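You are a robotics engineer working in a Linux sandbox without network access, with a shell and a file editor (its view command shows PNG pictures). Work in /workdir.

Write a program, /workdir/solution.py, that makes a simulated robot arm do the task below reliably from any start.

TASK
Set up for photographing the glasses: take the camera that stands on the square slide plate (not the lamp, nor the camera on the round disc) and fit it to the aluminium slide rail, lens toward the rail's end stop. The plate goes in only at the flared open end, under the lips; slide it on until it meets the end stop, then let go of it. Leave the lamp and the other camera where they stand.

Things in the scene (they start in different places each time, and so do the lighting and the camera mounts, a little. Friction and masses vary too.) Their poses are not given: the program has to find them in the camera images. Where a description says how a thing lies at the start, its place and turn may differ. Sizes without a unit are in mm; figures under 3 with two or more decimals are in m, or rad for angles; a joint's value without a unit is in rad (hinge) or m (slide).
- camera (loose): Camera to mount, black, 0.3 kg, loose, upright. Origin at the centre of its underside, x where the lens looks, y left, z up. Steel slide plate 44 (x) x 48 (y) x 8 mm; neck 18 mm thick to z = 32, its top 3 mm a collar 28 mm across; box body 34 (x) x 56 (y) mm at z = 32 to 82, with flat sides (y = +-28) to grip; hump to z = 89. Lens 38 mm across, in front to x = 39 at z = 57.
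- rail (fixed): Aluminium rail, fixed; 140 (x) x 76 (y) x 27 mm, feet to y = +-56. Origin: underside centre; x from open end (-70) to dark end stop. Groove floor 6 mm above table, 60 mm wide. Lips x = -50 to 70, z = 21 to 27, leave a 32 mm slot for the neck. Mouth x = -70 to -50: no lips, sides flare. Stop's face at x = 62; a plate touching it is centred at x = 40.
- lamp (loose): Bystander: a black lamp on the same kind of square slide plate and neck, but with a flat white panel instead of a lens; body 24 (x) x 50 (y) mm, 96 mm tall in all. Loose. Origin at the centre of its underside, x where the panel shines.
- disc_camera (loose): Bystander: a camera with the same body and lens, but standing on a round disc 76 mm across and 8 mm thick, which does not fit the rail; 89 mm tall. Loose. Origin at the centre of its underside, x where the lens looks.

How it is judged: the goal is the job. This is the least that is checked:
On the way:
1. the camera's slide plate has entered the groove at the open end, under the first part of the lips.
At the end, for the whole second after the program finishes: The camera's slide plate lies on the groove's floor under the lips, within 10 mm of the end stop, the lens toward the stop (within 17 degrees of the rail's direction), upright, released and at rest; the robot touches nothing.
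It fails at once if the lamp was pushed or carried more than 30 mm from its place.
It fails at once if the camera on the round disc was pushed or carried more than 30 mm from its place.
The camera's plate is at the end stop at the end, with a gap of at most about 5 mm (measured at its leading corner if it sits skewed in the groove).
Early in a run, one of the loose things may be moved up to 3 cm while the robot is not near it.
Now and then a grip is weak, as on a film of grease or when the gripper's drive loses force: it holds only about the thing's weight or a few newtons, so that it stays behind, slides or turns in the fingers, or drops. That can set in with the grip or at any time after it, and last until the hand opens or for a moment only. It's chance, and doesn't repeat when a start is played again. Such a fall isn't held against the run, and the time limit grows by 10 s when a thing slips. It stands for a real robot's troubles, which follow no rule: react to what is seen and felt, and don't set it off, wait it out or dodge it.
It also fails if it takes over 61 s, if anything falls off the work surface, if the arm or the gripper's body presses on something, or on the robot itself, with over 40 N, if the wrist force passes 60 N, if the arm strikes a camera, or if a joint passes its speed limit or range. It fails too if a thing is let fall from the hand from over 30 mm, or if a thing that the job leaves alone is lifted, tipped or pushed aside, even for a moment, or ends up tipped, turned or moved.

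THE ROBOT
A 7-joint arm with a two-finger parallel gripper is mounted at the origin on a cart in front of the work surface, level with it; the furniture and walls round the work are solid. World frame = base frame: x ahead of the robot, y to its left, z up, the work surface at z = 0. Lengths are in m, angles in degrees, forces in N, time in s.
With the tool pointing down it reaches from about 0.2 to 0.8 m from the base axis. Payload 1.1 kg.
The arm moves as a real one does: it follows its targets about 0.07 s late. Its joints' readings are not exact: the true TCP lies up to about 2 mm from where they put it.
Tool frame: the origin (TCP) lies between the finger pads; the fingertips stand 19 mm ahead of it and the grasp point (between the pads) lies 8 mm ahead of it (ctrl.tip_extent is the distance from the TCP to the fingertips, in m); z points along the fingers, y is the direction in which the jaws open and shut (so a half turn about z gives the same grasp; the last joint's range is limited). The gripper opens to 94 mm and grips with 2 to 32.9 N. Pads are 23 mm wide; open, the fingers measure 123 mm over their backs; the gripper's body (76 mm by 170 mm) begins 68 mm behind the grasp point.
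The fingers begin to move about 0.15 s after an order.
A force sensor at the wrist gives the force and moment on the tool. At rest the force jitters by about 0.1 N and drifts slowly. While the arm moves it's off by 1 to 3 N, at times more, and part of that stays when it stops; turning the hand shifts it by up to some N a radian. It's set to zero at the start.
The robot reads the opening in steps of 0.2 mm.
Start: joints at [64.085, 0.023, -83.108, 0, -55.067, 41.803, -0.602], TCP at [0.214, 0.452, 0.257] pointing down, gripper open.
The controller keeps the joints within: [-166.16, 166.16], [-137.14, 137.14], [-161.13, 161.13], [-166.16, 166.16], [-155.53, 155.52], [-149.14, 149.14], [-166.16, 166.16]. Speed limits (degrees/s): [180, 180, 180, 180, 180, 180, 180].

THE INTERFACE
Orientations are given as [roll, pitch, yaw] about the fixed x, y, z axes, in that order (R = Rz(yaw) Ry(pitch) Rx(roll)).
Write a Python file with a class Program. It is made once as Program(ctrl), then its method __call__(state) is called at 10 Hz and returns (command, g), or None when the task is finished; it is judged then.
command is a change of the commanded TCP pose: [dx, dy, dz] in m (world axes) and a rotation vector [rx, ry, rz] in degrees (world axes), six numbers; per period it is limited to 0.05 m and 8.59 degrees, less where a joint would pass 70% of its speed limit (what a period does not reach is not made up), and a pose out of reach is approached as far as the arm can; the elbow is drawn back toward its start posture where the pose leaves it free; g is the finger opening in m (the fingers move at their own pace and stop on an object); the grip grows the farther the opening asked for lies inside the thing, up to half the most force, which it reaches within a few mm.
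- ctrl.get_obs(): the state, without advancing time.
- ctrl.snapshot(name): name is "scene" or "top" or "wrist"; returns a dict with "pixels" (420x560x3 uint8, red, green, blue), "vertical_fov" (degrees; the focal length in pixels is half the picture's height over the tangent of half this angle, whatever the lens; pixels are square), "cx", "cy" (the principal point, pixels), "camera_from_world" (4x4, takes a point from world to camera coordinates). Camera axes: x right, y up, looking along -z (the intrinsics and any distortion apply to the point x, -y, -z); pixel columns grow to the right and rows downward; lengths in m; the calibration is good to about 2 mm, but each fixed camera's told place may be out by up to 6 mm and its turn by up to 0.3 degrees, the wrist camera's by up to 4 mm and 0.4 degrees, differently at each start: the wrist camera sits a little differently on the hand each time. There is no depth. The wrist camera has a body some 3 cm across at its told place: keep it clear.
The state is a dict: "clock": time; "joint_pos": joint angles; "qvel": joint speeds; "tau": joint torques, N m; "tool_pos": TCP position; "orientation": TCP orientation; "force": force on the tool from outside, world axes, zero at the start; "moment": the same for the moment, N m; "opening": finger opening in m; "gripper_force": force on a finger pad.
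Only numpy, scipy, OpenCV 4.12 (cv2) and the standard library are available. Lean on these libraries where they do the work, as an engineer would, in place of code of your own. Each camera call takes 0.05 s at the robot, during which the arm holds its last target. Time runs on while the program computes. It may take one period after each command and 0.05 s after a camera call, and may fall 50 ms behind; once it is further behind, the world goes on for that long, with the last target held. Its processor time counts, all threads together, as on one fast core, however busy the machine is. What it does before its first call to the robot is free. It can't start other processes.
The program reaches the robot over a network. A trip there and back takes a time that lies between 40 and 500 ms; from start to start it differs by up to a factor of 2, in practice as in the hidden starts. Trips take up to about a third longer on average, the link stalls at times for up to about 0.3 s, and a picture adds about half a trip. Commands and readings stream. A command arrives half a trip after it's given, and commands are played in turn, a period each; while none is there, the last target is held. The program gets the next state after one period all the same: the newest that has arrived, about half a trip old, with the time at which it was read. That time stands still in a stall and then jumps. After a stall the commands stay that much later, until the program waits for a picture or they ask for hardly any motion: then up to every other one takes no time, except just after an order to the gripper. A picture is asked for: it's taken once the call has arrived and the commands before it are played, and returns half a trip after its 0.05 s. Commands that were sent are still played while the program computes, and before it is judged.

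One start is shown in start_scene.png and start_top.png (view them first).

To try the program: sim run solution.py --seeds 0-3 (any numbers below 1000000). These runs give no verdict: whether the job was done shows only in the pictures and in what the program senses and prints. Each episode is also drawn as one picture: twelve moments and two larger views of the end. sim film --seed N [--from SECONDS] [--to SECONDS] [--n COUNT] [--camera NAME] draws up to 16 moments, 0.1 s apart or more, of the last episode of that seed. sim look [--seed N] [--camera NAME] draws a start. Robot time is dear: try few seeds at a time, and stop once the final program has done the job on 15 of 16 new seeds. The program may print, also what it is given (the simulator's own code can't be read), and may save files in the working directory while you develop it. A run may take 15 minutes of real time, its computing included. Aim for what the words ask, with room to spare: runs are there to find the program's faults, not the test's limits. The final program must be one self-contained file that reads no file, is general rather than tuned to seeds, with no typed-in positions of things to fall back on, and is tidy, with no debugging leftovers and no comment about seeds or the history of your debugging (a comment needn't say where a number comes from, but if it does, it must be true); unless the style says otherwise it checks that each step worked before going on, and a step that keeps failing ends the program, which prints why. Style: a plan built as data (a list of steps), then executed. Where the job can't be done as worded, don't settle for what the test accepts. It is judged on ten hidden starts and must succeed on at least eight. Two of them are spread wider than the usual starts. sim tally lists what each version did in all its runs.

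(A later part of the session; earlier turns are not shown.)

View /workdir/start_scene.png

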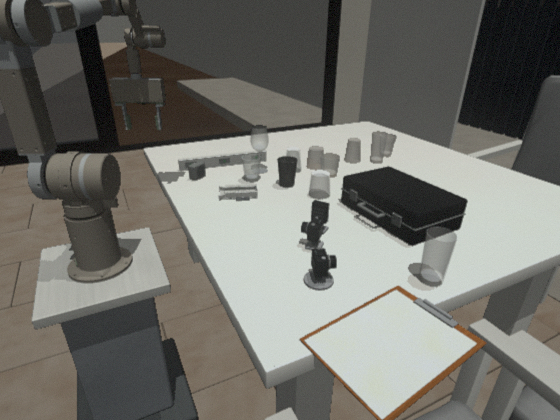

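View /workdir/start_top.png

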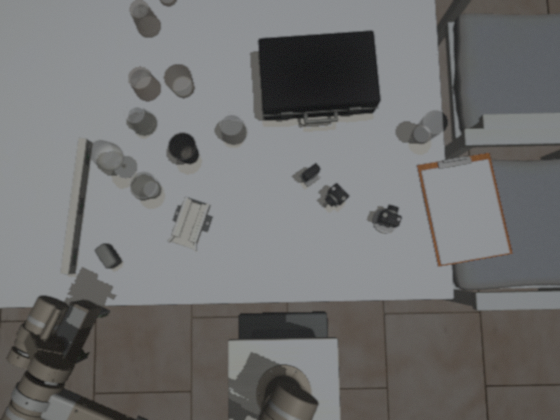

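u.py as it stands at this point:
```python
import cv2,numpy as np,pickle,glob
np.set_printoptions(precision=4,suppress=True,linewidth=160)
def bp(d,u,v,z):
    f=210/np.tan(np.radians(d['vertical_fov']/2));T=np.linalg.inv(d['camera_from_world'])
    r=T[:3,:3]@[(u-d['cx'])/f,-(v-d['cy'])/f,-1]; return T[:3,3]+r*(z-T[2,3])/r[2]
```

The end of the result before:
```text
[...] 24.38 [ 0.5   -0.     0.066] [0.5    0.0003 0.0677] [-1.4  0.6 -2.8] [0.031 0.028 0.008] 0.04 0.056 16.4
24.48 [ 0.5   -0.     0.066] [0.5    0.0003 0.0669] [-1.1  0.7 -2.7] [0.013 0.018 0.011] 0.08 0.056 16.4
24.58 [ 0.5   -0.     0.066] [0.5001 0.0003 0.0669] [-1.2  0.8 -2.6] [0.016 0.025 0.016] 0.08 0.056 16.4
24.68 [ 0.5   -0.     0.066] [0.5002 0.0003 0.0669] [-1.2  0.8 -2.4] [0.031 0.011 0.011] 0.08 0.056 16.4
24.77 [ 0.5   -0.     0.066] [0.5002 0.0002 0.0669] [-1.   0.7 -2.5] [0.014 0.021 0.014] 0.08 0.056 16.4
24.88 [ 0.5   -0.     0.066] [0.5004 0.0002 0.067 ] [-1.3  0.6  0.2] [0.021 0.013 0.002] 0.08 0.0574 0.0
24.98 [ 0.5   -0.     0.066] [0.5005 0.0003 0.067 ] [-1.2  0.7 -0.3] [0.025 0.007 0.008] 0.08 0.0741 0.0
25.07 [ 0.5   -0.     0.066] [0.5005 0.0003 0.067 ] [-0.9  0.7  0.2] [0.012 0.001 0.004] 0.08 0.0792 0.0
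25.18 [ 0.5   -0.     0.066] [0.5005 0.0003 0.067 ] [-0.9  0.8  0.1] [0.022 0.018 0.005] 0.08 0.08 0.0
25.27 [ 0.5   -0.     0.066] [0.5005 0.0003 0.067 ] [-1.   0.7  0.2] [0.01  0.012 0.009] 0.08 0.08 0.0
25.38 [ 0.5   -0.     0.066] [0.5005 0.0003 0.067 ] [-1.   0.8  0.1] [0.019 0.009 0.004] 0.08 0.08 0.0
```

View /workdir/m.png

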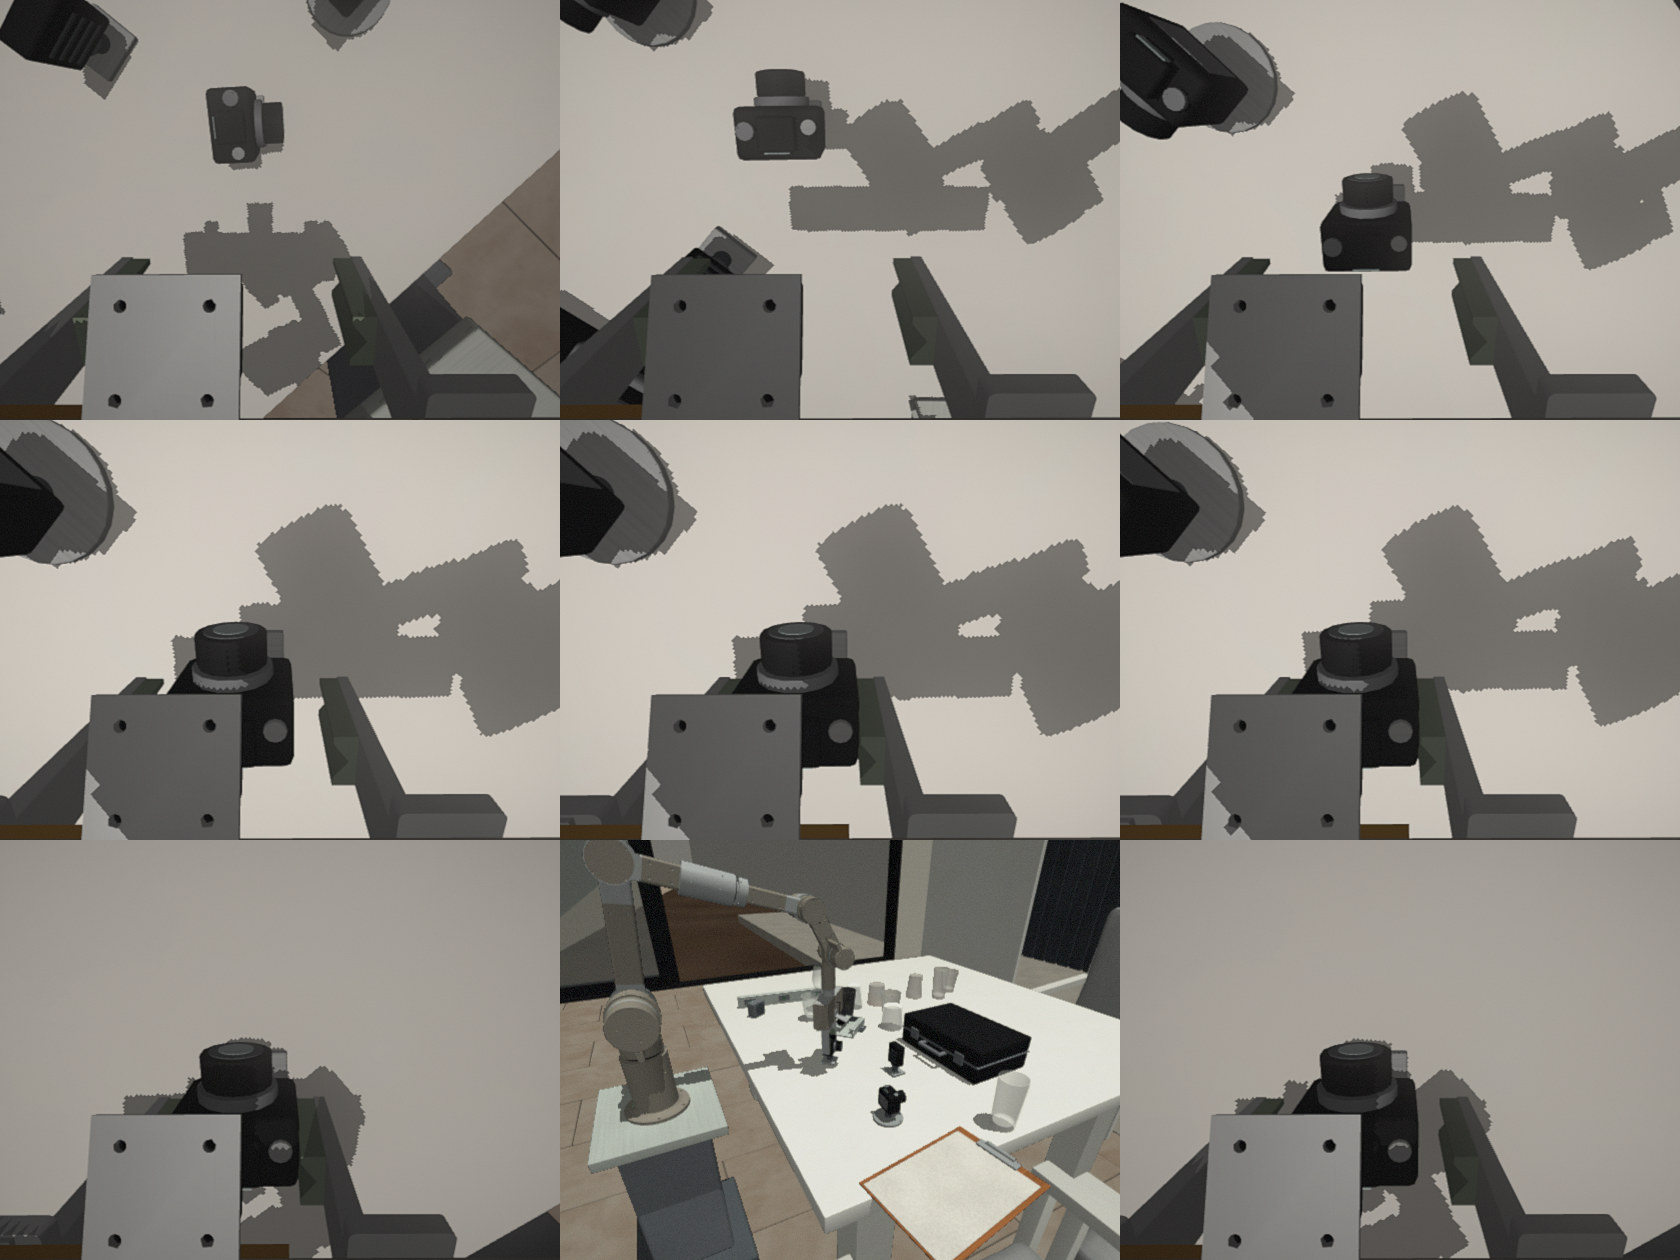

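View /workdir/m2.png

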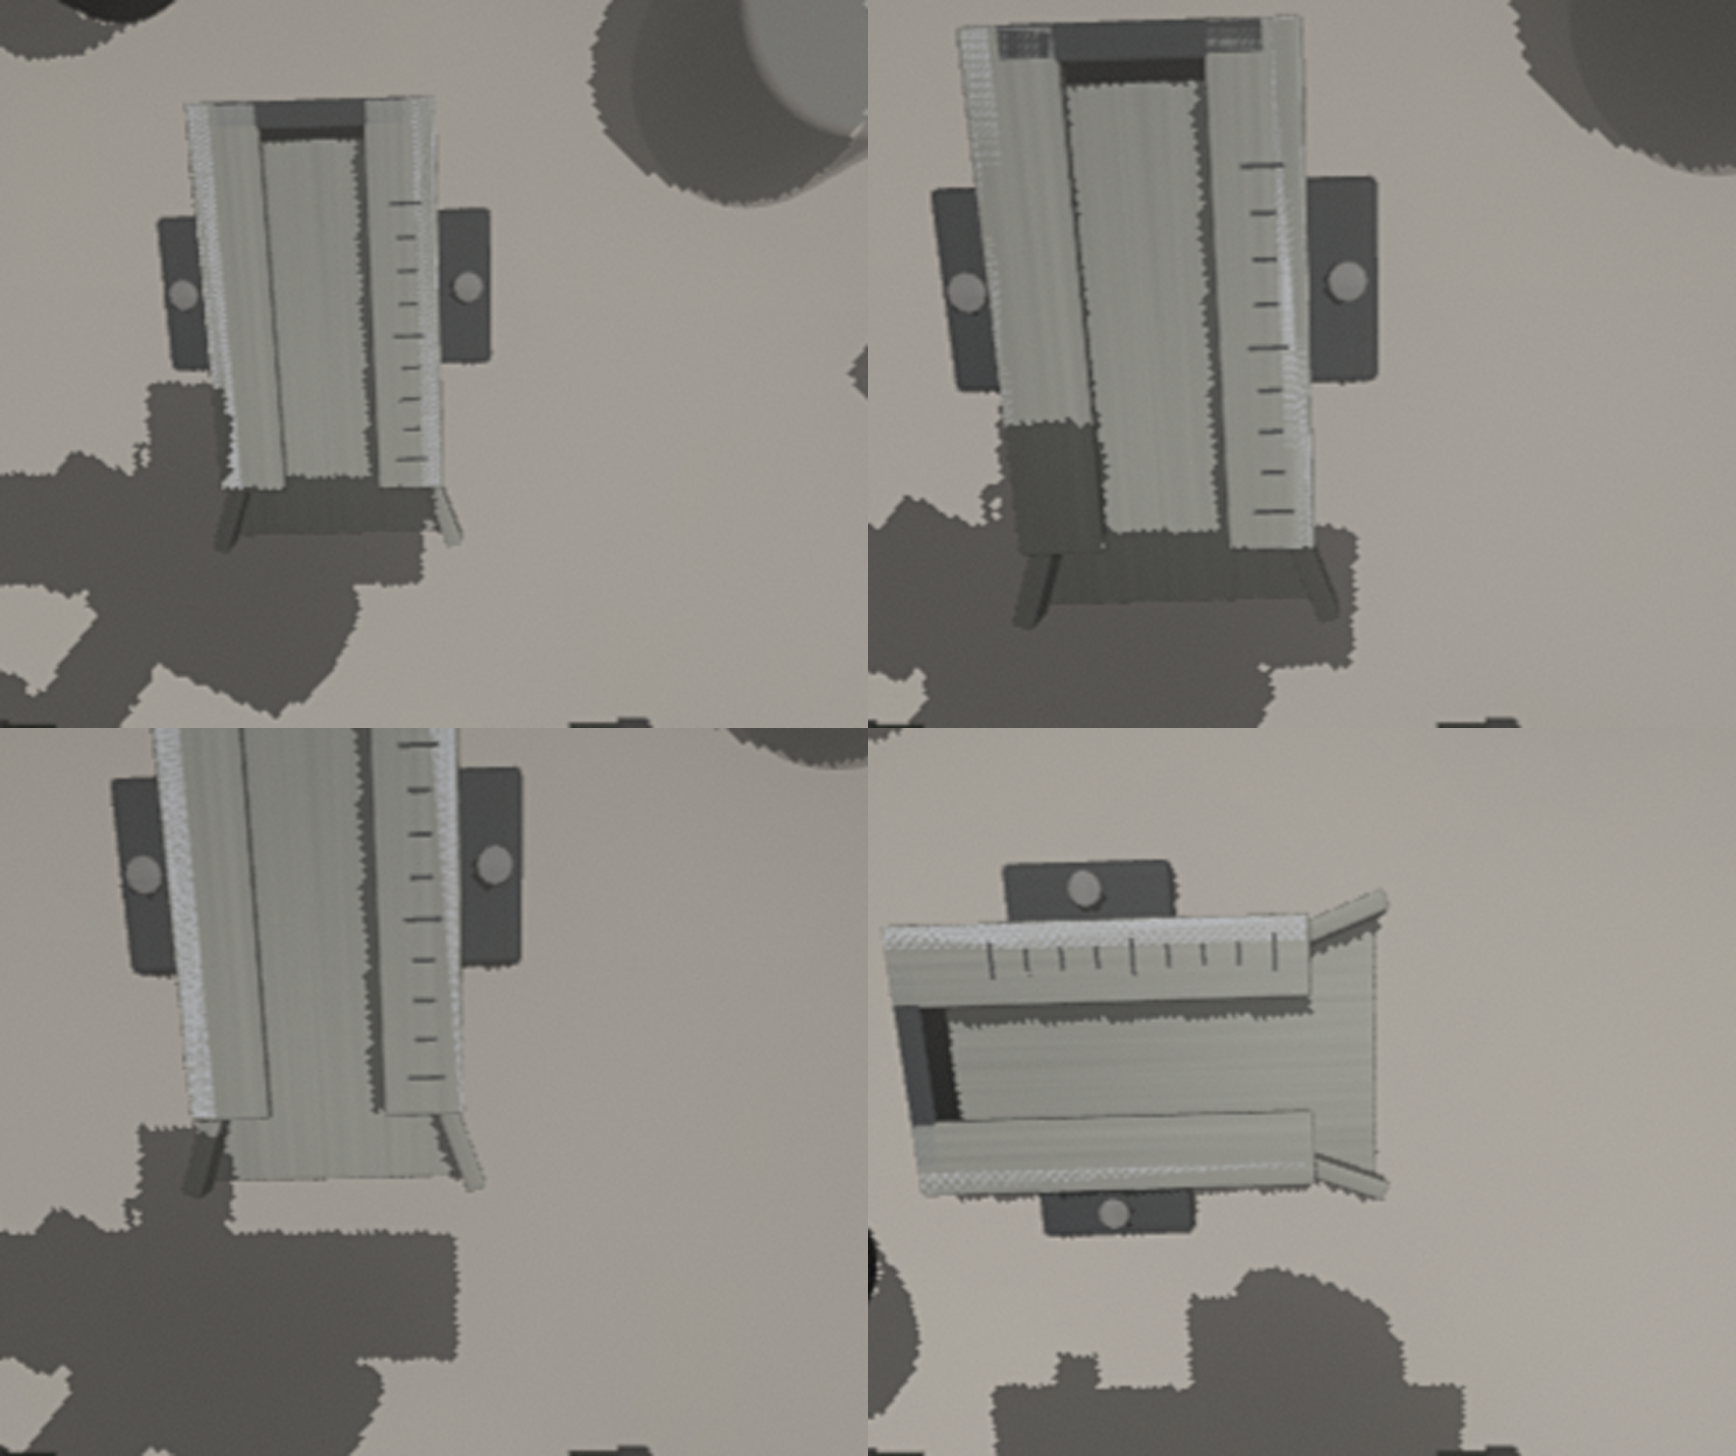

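```bash
cd /workdir; cat >> u.py <<'E'
def pj(d,P):
    f=210/np.tan(np.radians(d['vertical_fov']/2));T=d['camera_from_world'];c=P@T[:3,:3].T+T[:3,3]
    return np.stack([d['cx']+f*c[...,0]/-c[...,2],d['cy']-f*c[...,1]/-c[...,2]],-1)
def rect(d,pose,z,hx,hy,s):
    x,y=np.meshgrid(np.arange(-hx*s,hx*s)/s/1e3,-np.arange(-hy*s,hy*s)/s/1e3);c,n=np.cos(np.radians(pose[2])),np.sin(np.radians(pose[2]))
    uv=pj(d,np.stack([pose[0]+c*x-n*y,pose[1]+n*x+c*y,z+0*x],-1)).astype('f4')
    im=cv2.remap(d['pixels'][...,::-1].copy(),uv,None,cv2.INTER_CUBIC); im=(255*(im/255.)**.7).astype('u1');o=im.copy()
    for k in range(-100,101,10):
        cv2.line(o,((hx+k)*s,0),((hx+k)*s,9999),(0,0,255) if k%50==0 else (255,100,0));cv2.line(o,(0,(hy+k)*s),(9999,(hy+k)*s),(0,0,255) if k%50==0 else (255,100,0))
    return cv2.addWeighted(im,.7,o,.3,0)
E
python3 -c "
from u import *
log,st=pickle.load(open('data/e2.pkl','rb'))
d=log[1][1]
P=[bp(d,130+(u-868)/2.8,v/2.8,.027) for u,v in [(957,27),(1301,15),(1314,547),(1020,553)]];print(np.array(P))
c=np.mean(P,0);a=P[0]+P[1]-P[2]-P[3];print(np.linalg.norm(a)/2,np.linalg.norm(P[0]-P[1]));a/=np.linalg.norm(a);c-=.01*a;pose=[c[0],c[1],np.degrees(np.arctan2(a[1],a[0]))];print(pose)
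cv2.imwrite('m.png',np.vstack([np.hstack([rect(log[i][1],pose,z,80,65,5) for z in (.027,.005)]) for i in (1,3)]))
cv2.imwrite('m2.png',np.vstack([np.hstack([rect(log[i][1],[.5169,-.1595,-136.5],z,45,40,8) for z in (.084,.057)]) for i in (5,6)]))
"
```

View /workdir/m.png

View /workdir/m2.png

```text
[[0.7017 0.2862 0.027 ]
 [0.7528 0.2307 0.027 ]
 [0.6645 0.1494 0.027 ]
 [0.6135 0.2057 0.027 ]]
0.11970698062181387 0.07543008686732007
[np.float64(0.675757854867879), np.float64(0.2112494978415529), np.float64(42.50620187701341)]
```

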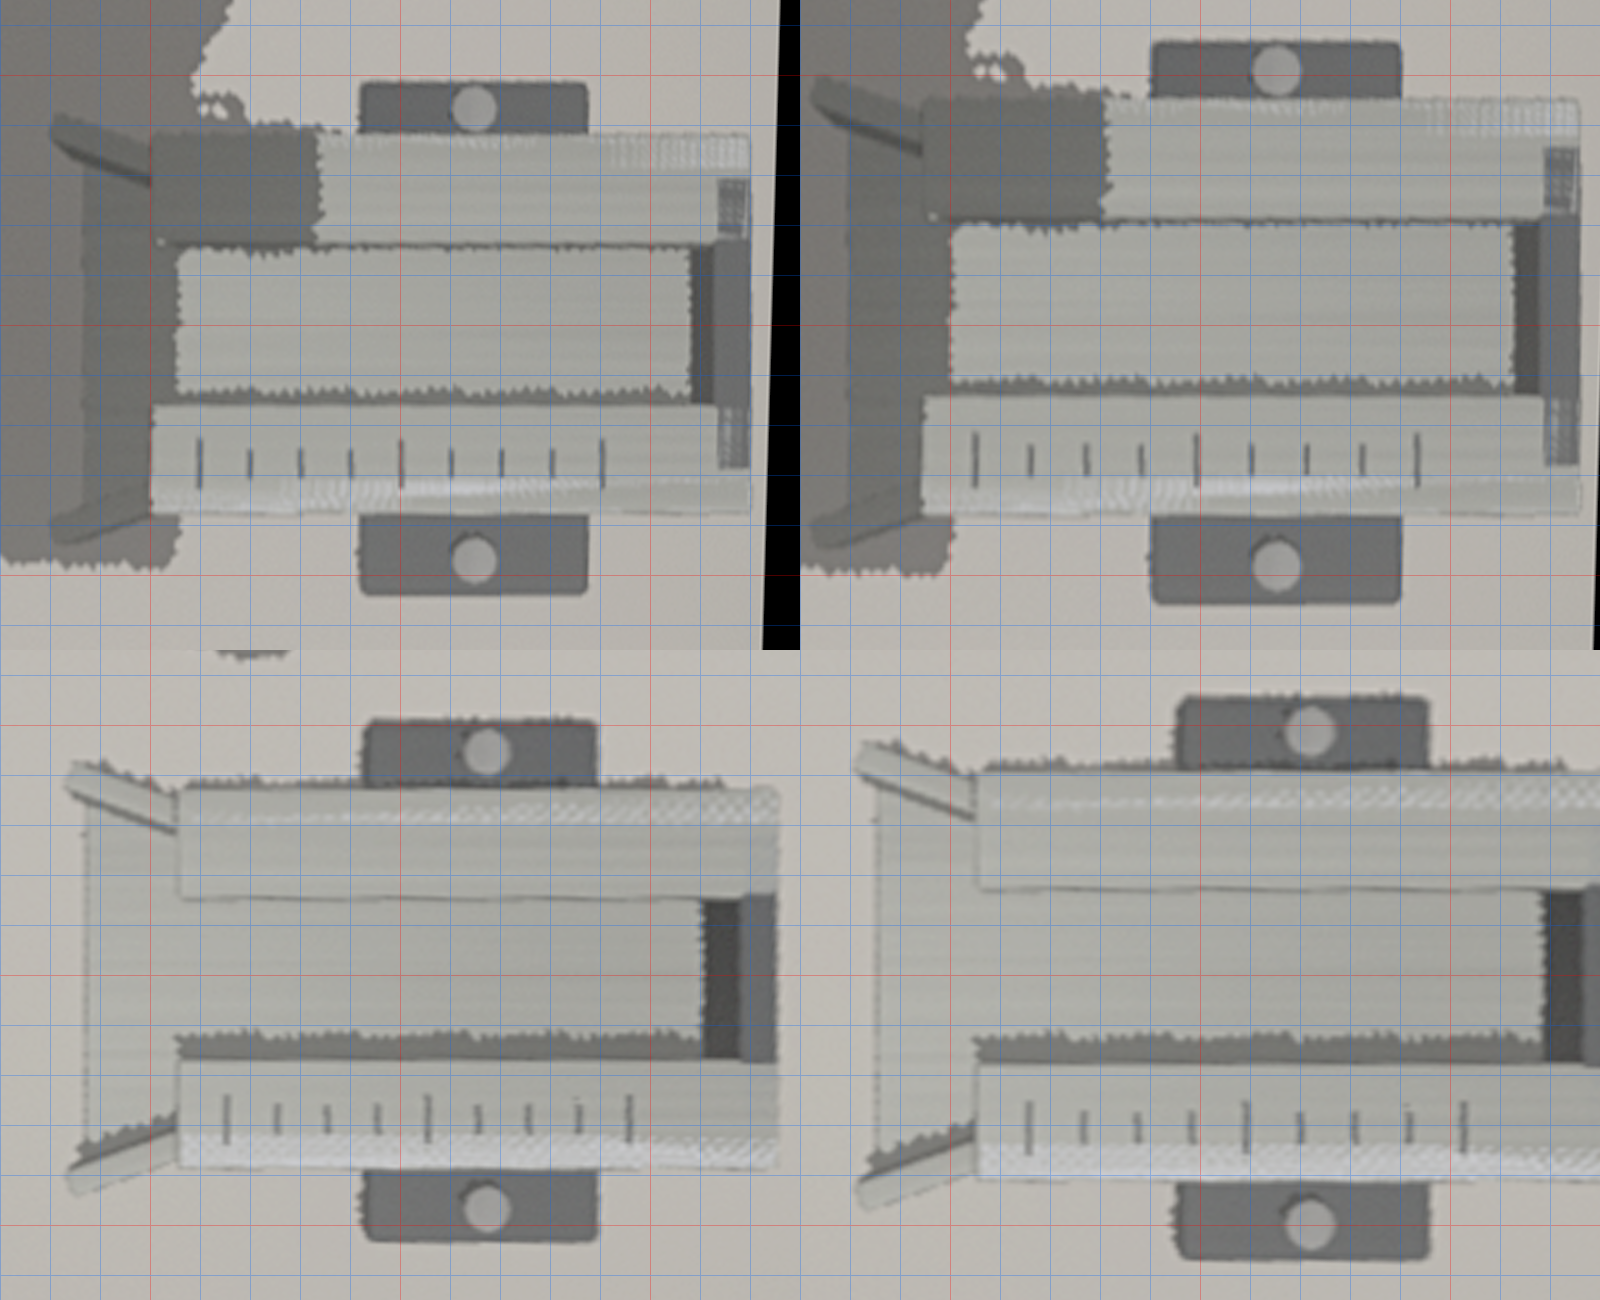

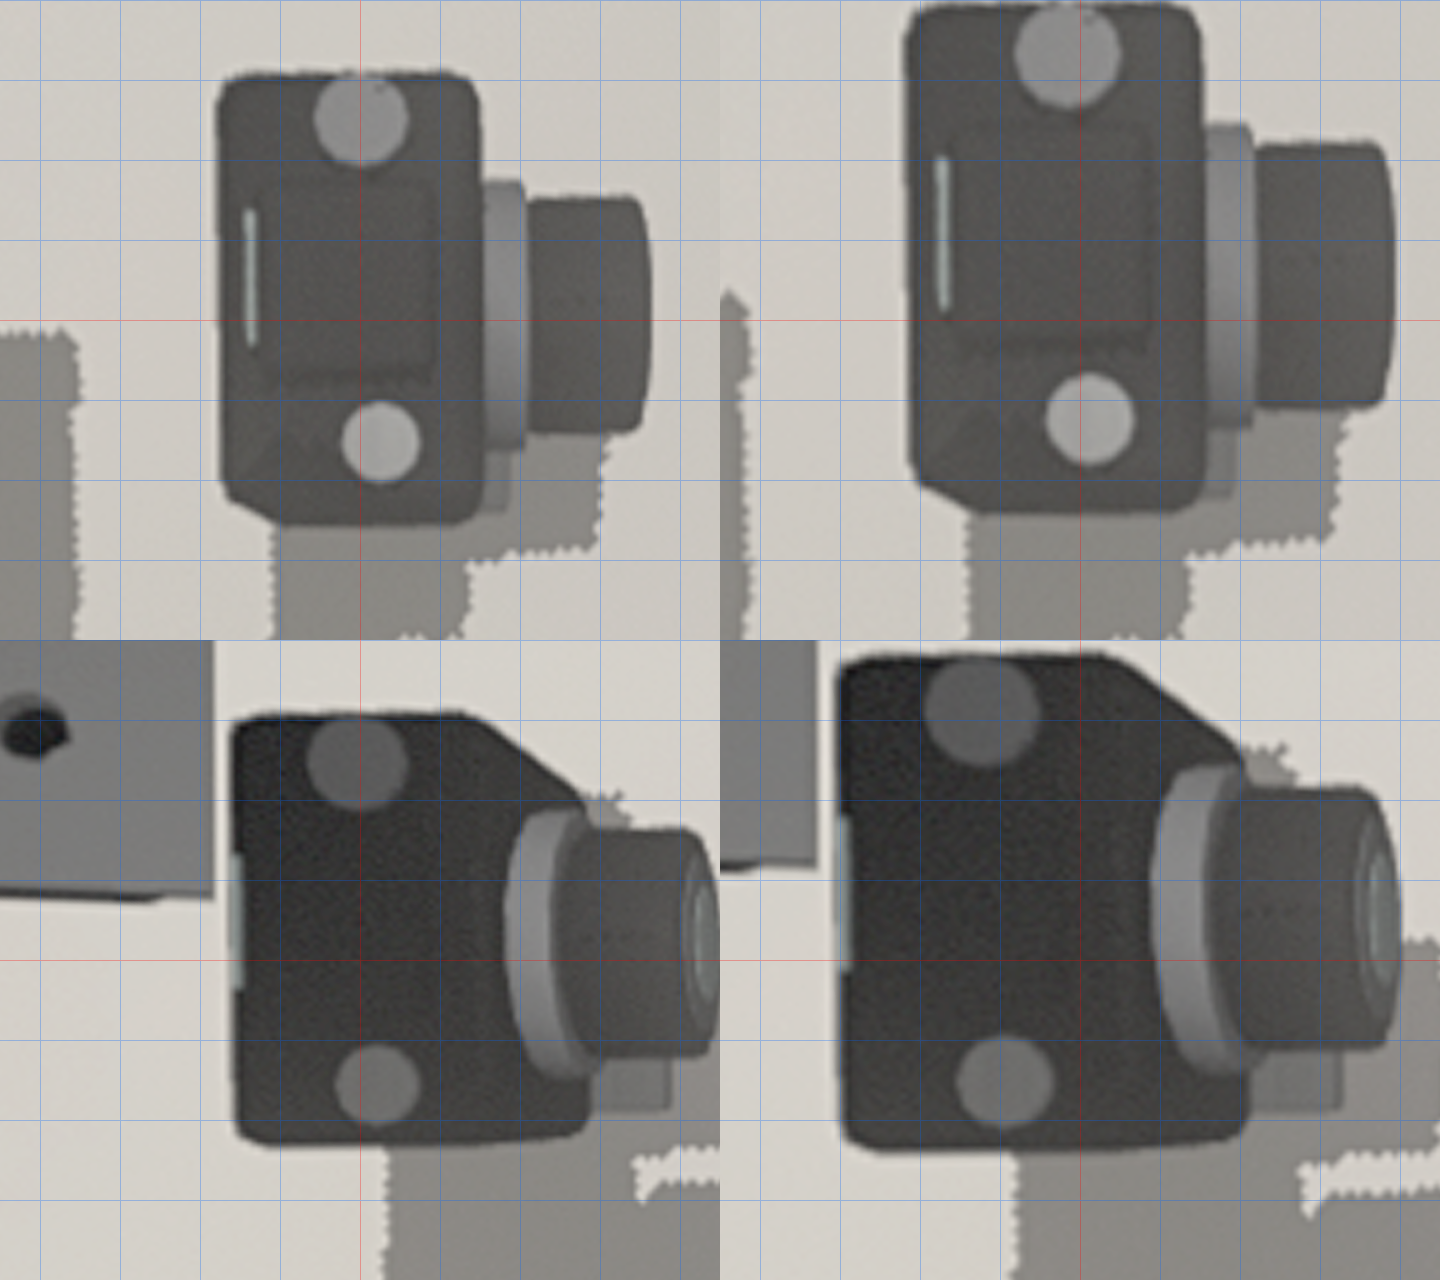

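```bash
cd /workdir; cat > survey.py <<'E'
import pickle,time
class Program:
    def __init__(s,c): s.c=c
    def __call__(s,st):
        d=[s.c.snapshot(n) for n in ('top','scene','wrist')]
        n=f'/workdir/data/sv_{time.time_ns()}.pkl'; pickle.dump(d,open(n,'wb')); print(n,s.c.get_obs()['clock'])
E
sim run survey.py --seeds 2-13 | grep -E "^seed.*ran|pkl"; python3 -c "
from u import *
D=[pickle.load(open(f,'rb')) for f in sorted(glob.glob('data/sv*'))]
im=[np.vstack([d[0]['pixels'][70:300,100:460,::-1],d[1]['pixels'][130:320,100:460,::-1]]) for d in D]
cv2.imwrite('m.png',np.vstack([np.hstack(im[i:i+4]) for i in (0,4,8)]))
im=[d[2]['pixels'][220:,:,::-1] for d in D]
cv2.imwrite('m2.png',np.vstack([np.hstack(im[i:i+3]) for i in (0,3,6,9)]))
for d in D: print([(round(x['vertical_fov'],1),round(x['cx']),round(x['cy']),np.linalg.inv(x['camera_from_world'])[:3,3].round(3).tolist()) for x in d])
"
```

View /workdir/m.png

View /workdir/m2.png

```text
seed 2: ran (2.32 s)
    /workdir/data/sv_1799214130562907268.pkl 0.925
seed 3: ran (2.03 s)
    /workdir/data/sv_1799214130321981056.pkl 0.675
seed 4: ran (2.37 s)
    /workdir/data/sv_1799214130914325110.pkl 0.9667
seed 5: ran (2.17 s)
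    /workdir/data/sv_1799214130594781151.pkl 0.7833
seed 6: ran (2.29 s)
    /workdir/data/sv_1799214135924560223.pkl 0.9
seed 7: ran (2.23 s)
    /workdir/data/sv_1799214136454154372.pkl 0.85
seed 8: ran (2.34 s)
    /workdir/data/sv_1799214136984801442.pkl 0.95
seed 9: ran (2.45 s)
    /workdir/data/sv_1799214137232467799.pkl 1.0417
seed 10: ran (1.98 s)
    /workdir/data/sv_1799214141222399503.pkl 0.625
seed 11: ran (2.17 s)
    /workdir/data/sv_1799214142242024012.pkl 0.7917
seed 12: ran (1.96 s)
    /workdir/data/sv_1799214142650462574.pkl 0.6
seed 13: ran (2.18 s)
    /workdir/data/sv_1799214142967545881.pkl 0.8083
[(49.5, 280, 208, [0.372, -0.004, 1.362]), (59.4, 277, 212, [0.072, -0.93, 0.592]), (65.8, 283, 210, [0.266, 0.518, 0.39])]
[(49.5, 280, 208, [0.357, -0.003, 1.367]), (59.4, 277, 212, [0.062, -0.942, 0.587]), (65.8, 283, 210, [0.266, 0.518, 0.39])]
[(49.5, 280, 208, [0.347, 0.003, 1.364]), (59.4, 277, 212, [0.074, -0.914, 0.58]), (65.8, 283, 210, [0.266, 0.518, 0.39])]
[(49.5, 280, 208, [0.373, 0.003, 1.334]), (59.4, 277, 212, [0.078, -0.92, 0.603]), (65.8, 283, 210, [0.266, 0.518, 0.39])]
[(49.5, 280, 208, [0.355, -0.016, 1.365]), (59.4, 277, 212, [0.085, -0.914, 0.604]), (65.8, 283, 210, [0.266, 0.518, 0.39])]
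[(49.5, 280, 208, [0.372, 0.013, 1.335]), (59.4, 277, 212, [0.053, -0.935, 0.576]), (65.8, 283, 210, [0.266, 0.518, 0.39])]
[(49.5, 280, 208, [0.346, 0.009, 1.356]), (59.4, 277, 212, [0.052, -0.922, 0.599]), (65.8, 283, 210, [0.266, 0.518, 0.39])]
[(49.5, 280, 208, [0.345, -0.002, 1.362]), (59.4, 277, 212, [0.064, -0.91, 0.579]), (65.8, 283, 210, [0.266, 0.518, 0.39])]
[(49.5, 280, 208, [0.36, -0.001, 1.368]), (59.4, 277, 212, [0.054, -0.921, 0.578]), (65.8, 283, 210, [0.266, 0.518, 0.39])]
[(49.5, 280, 208, [0.348, 0.001, 1.336]), (59.4, 277, 212, [0.054, -0.918, 0.6]), (65.8, 283, 210, [0.266, 0.518, 0.39])]
[(49.5, 280, 208, [0.352, -0.005, 1.367]), (59.4, 277, 212, [0.083, -0.927, 0.594]), (65.8, 283, 210, [0.266, 0.518, 0.39])]
[(49.5, 280, 208, [0.371, -0.011, 1.344]), (59.4, 277, 212, [0.071, -0.924, 0.581]), (65.8, 283, 210, [0.266, 0.518, 0.39])]
```

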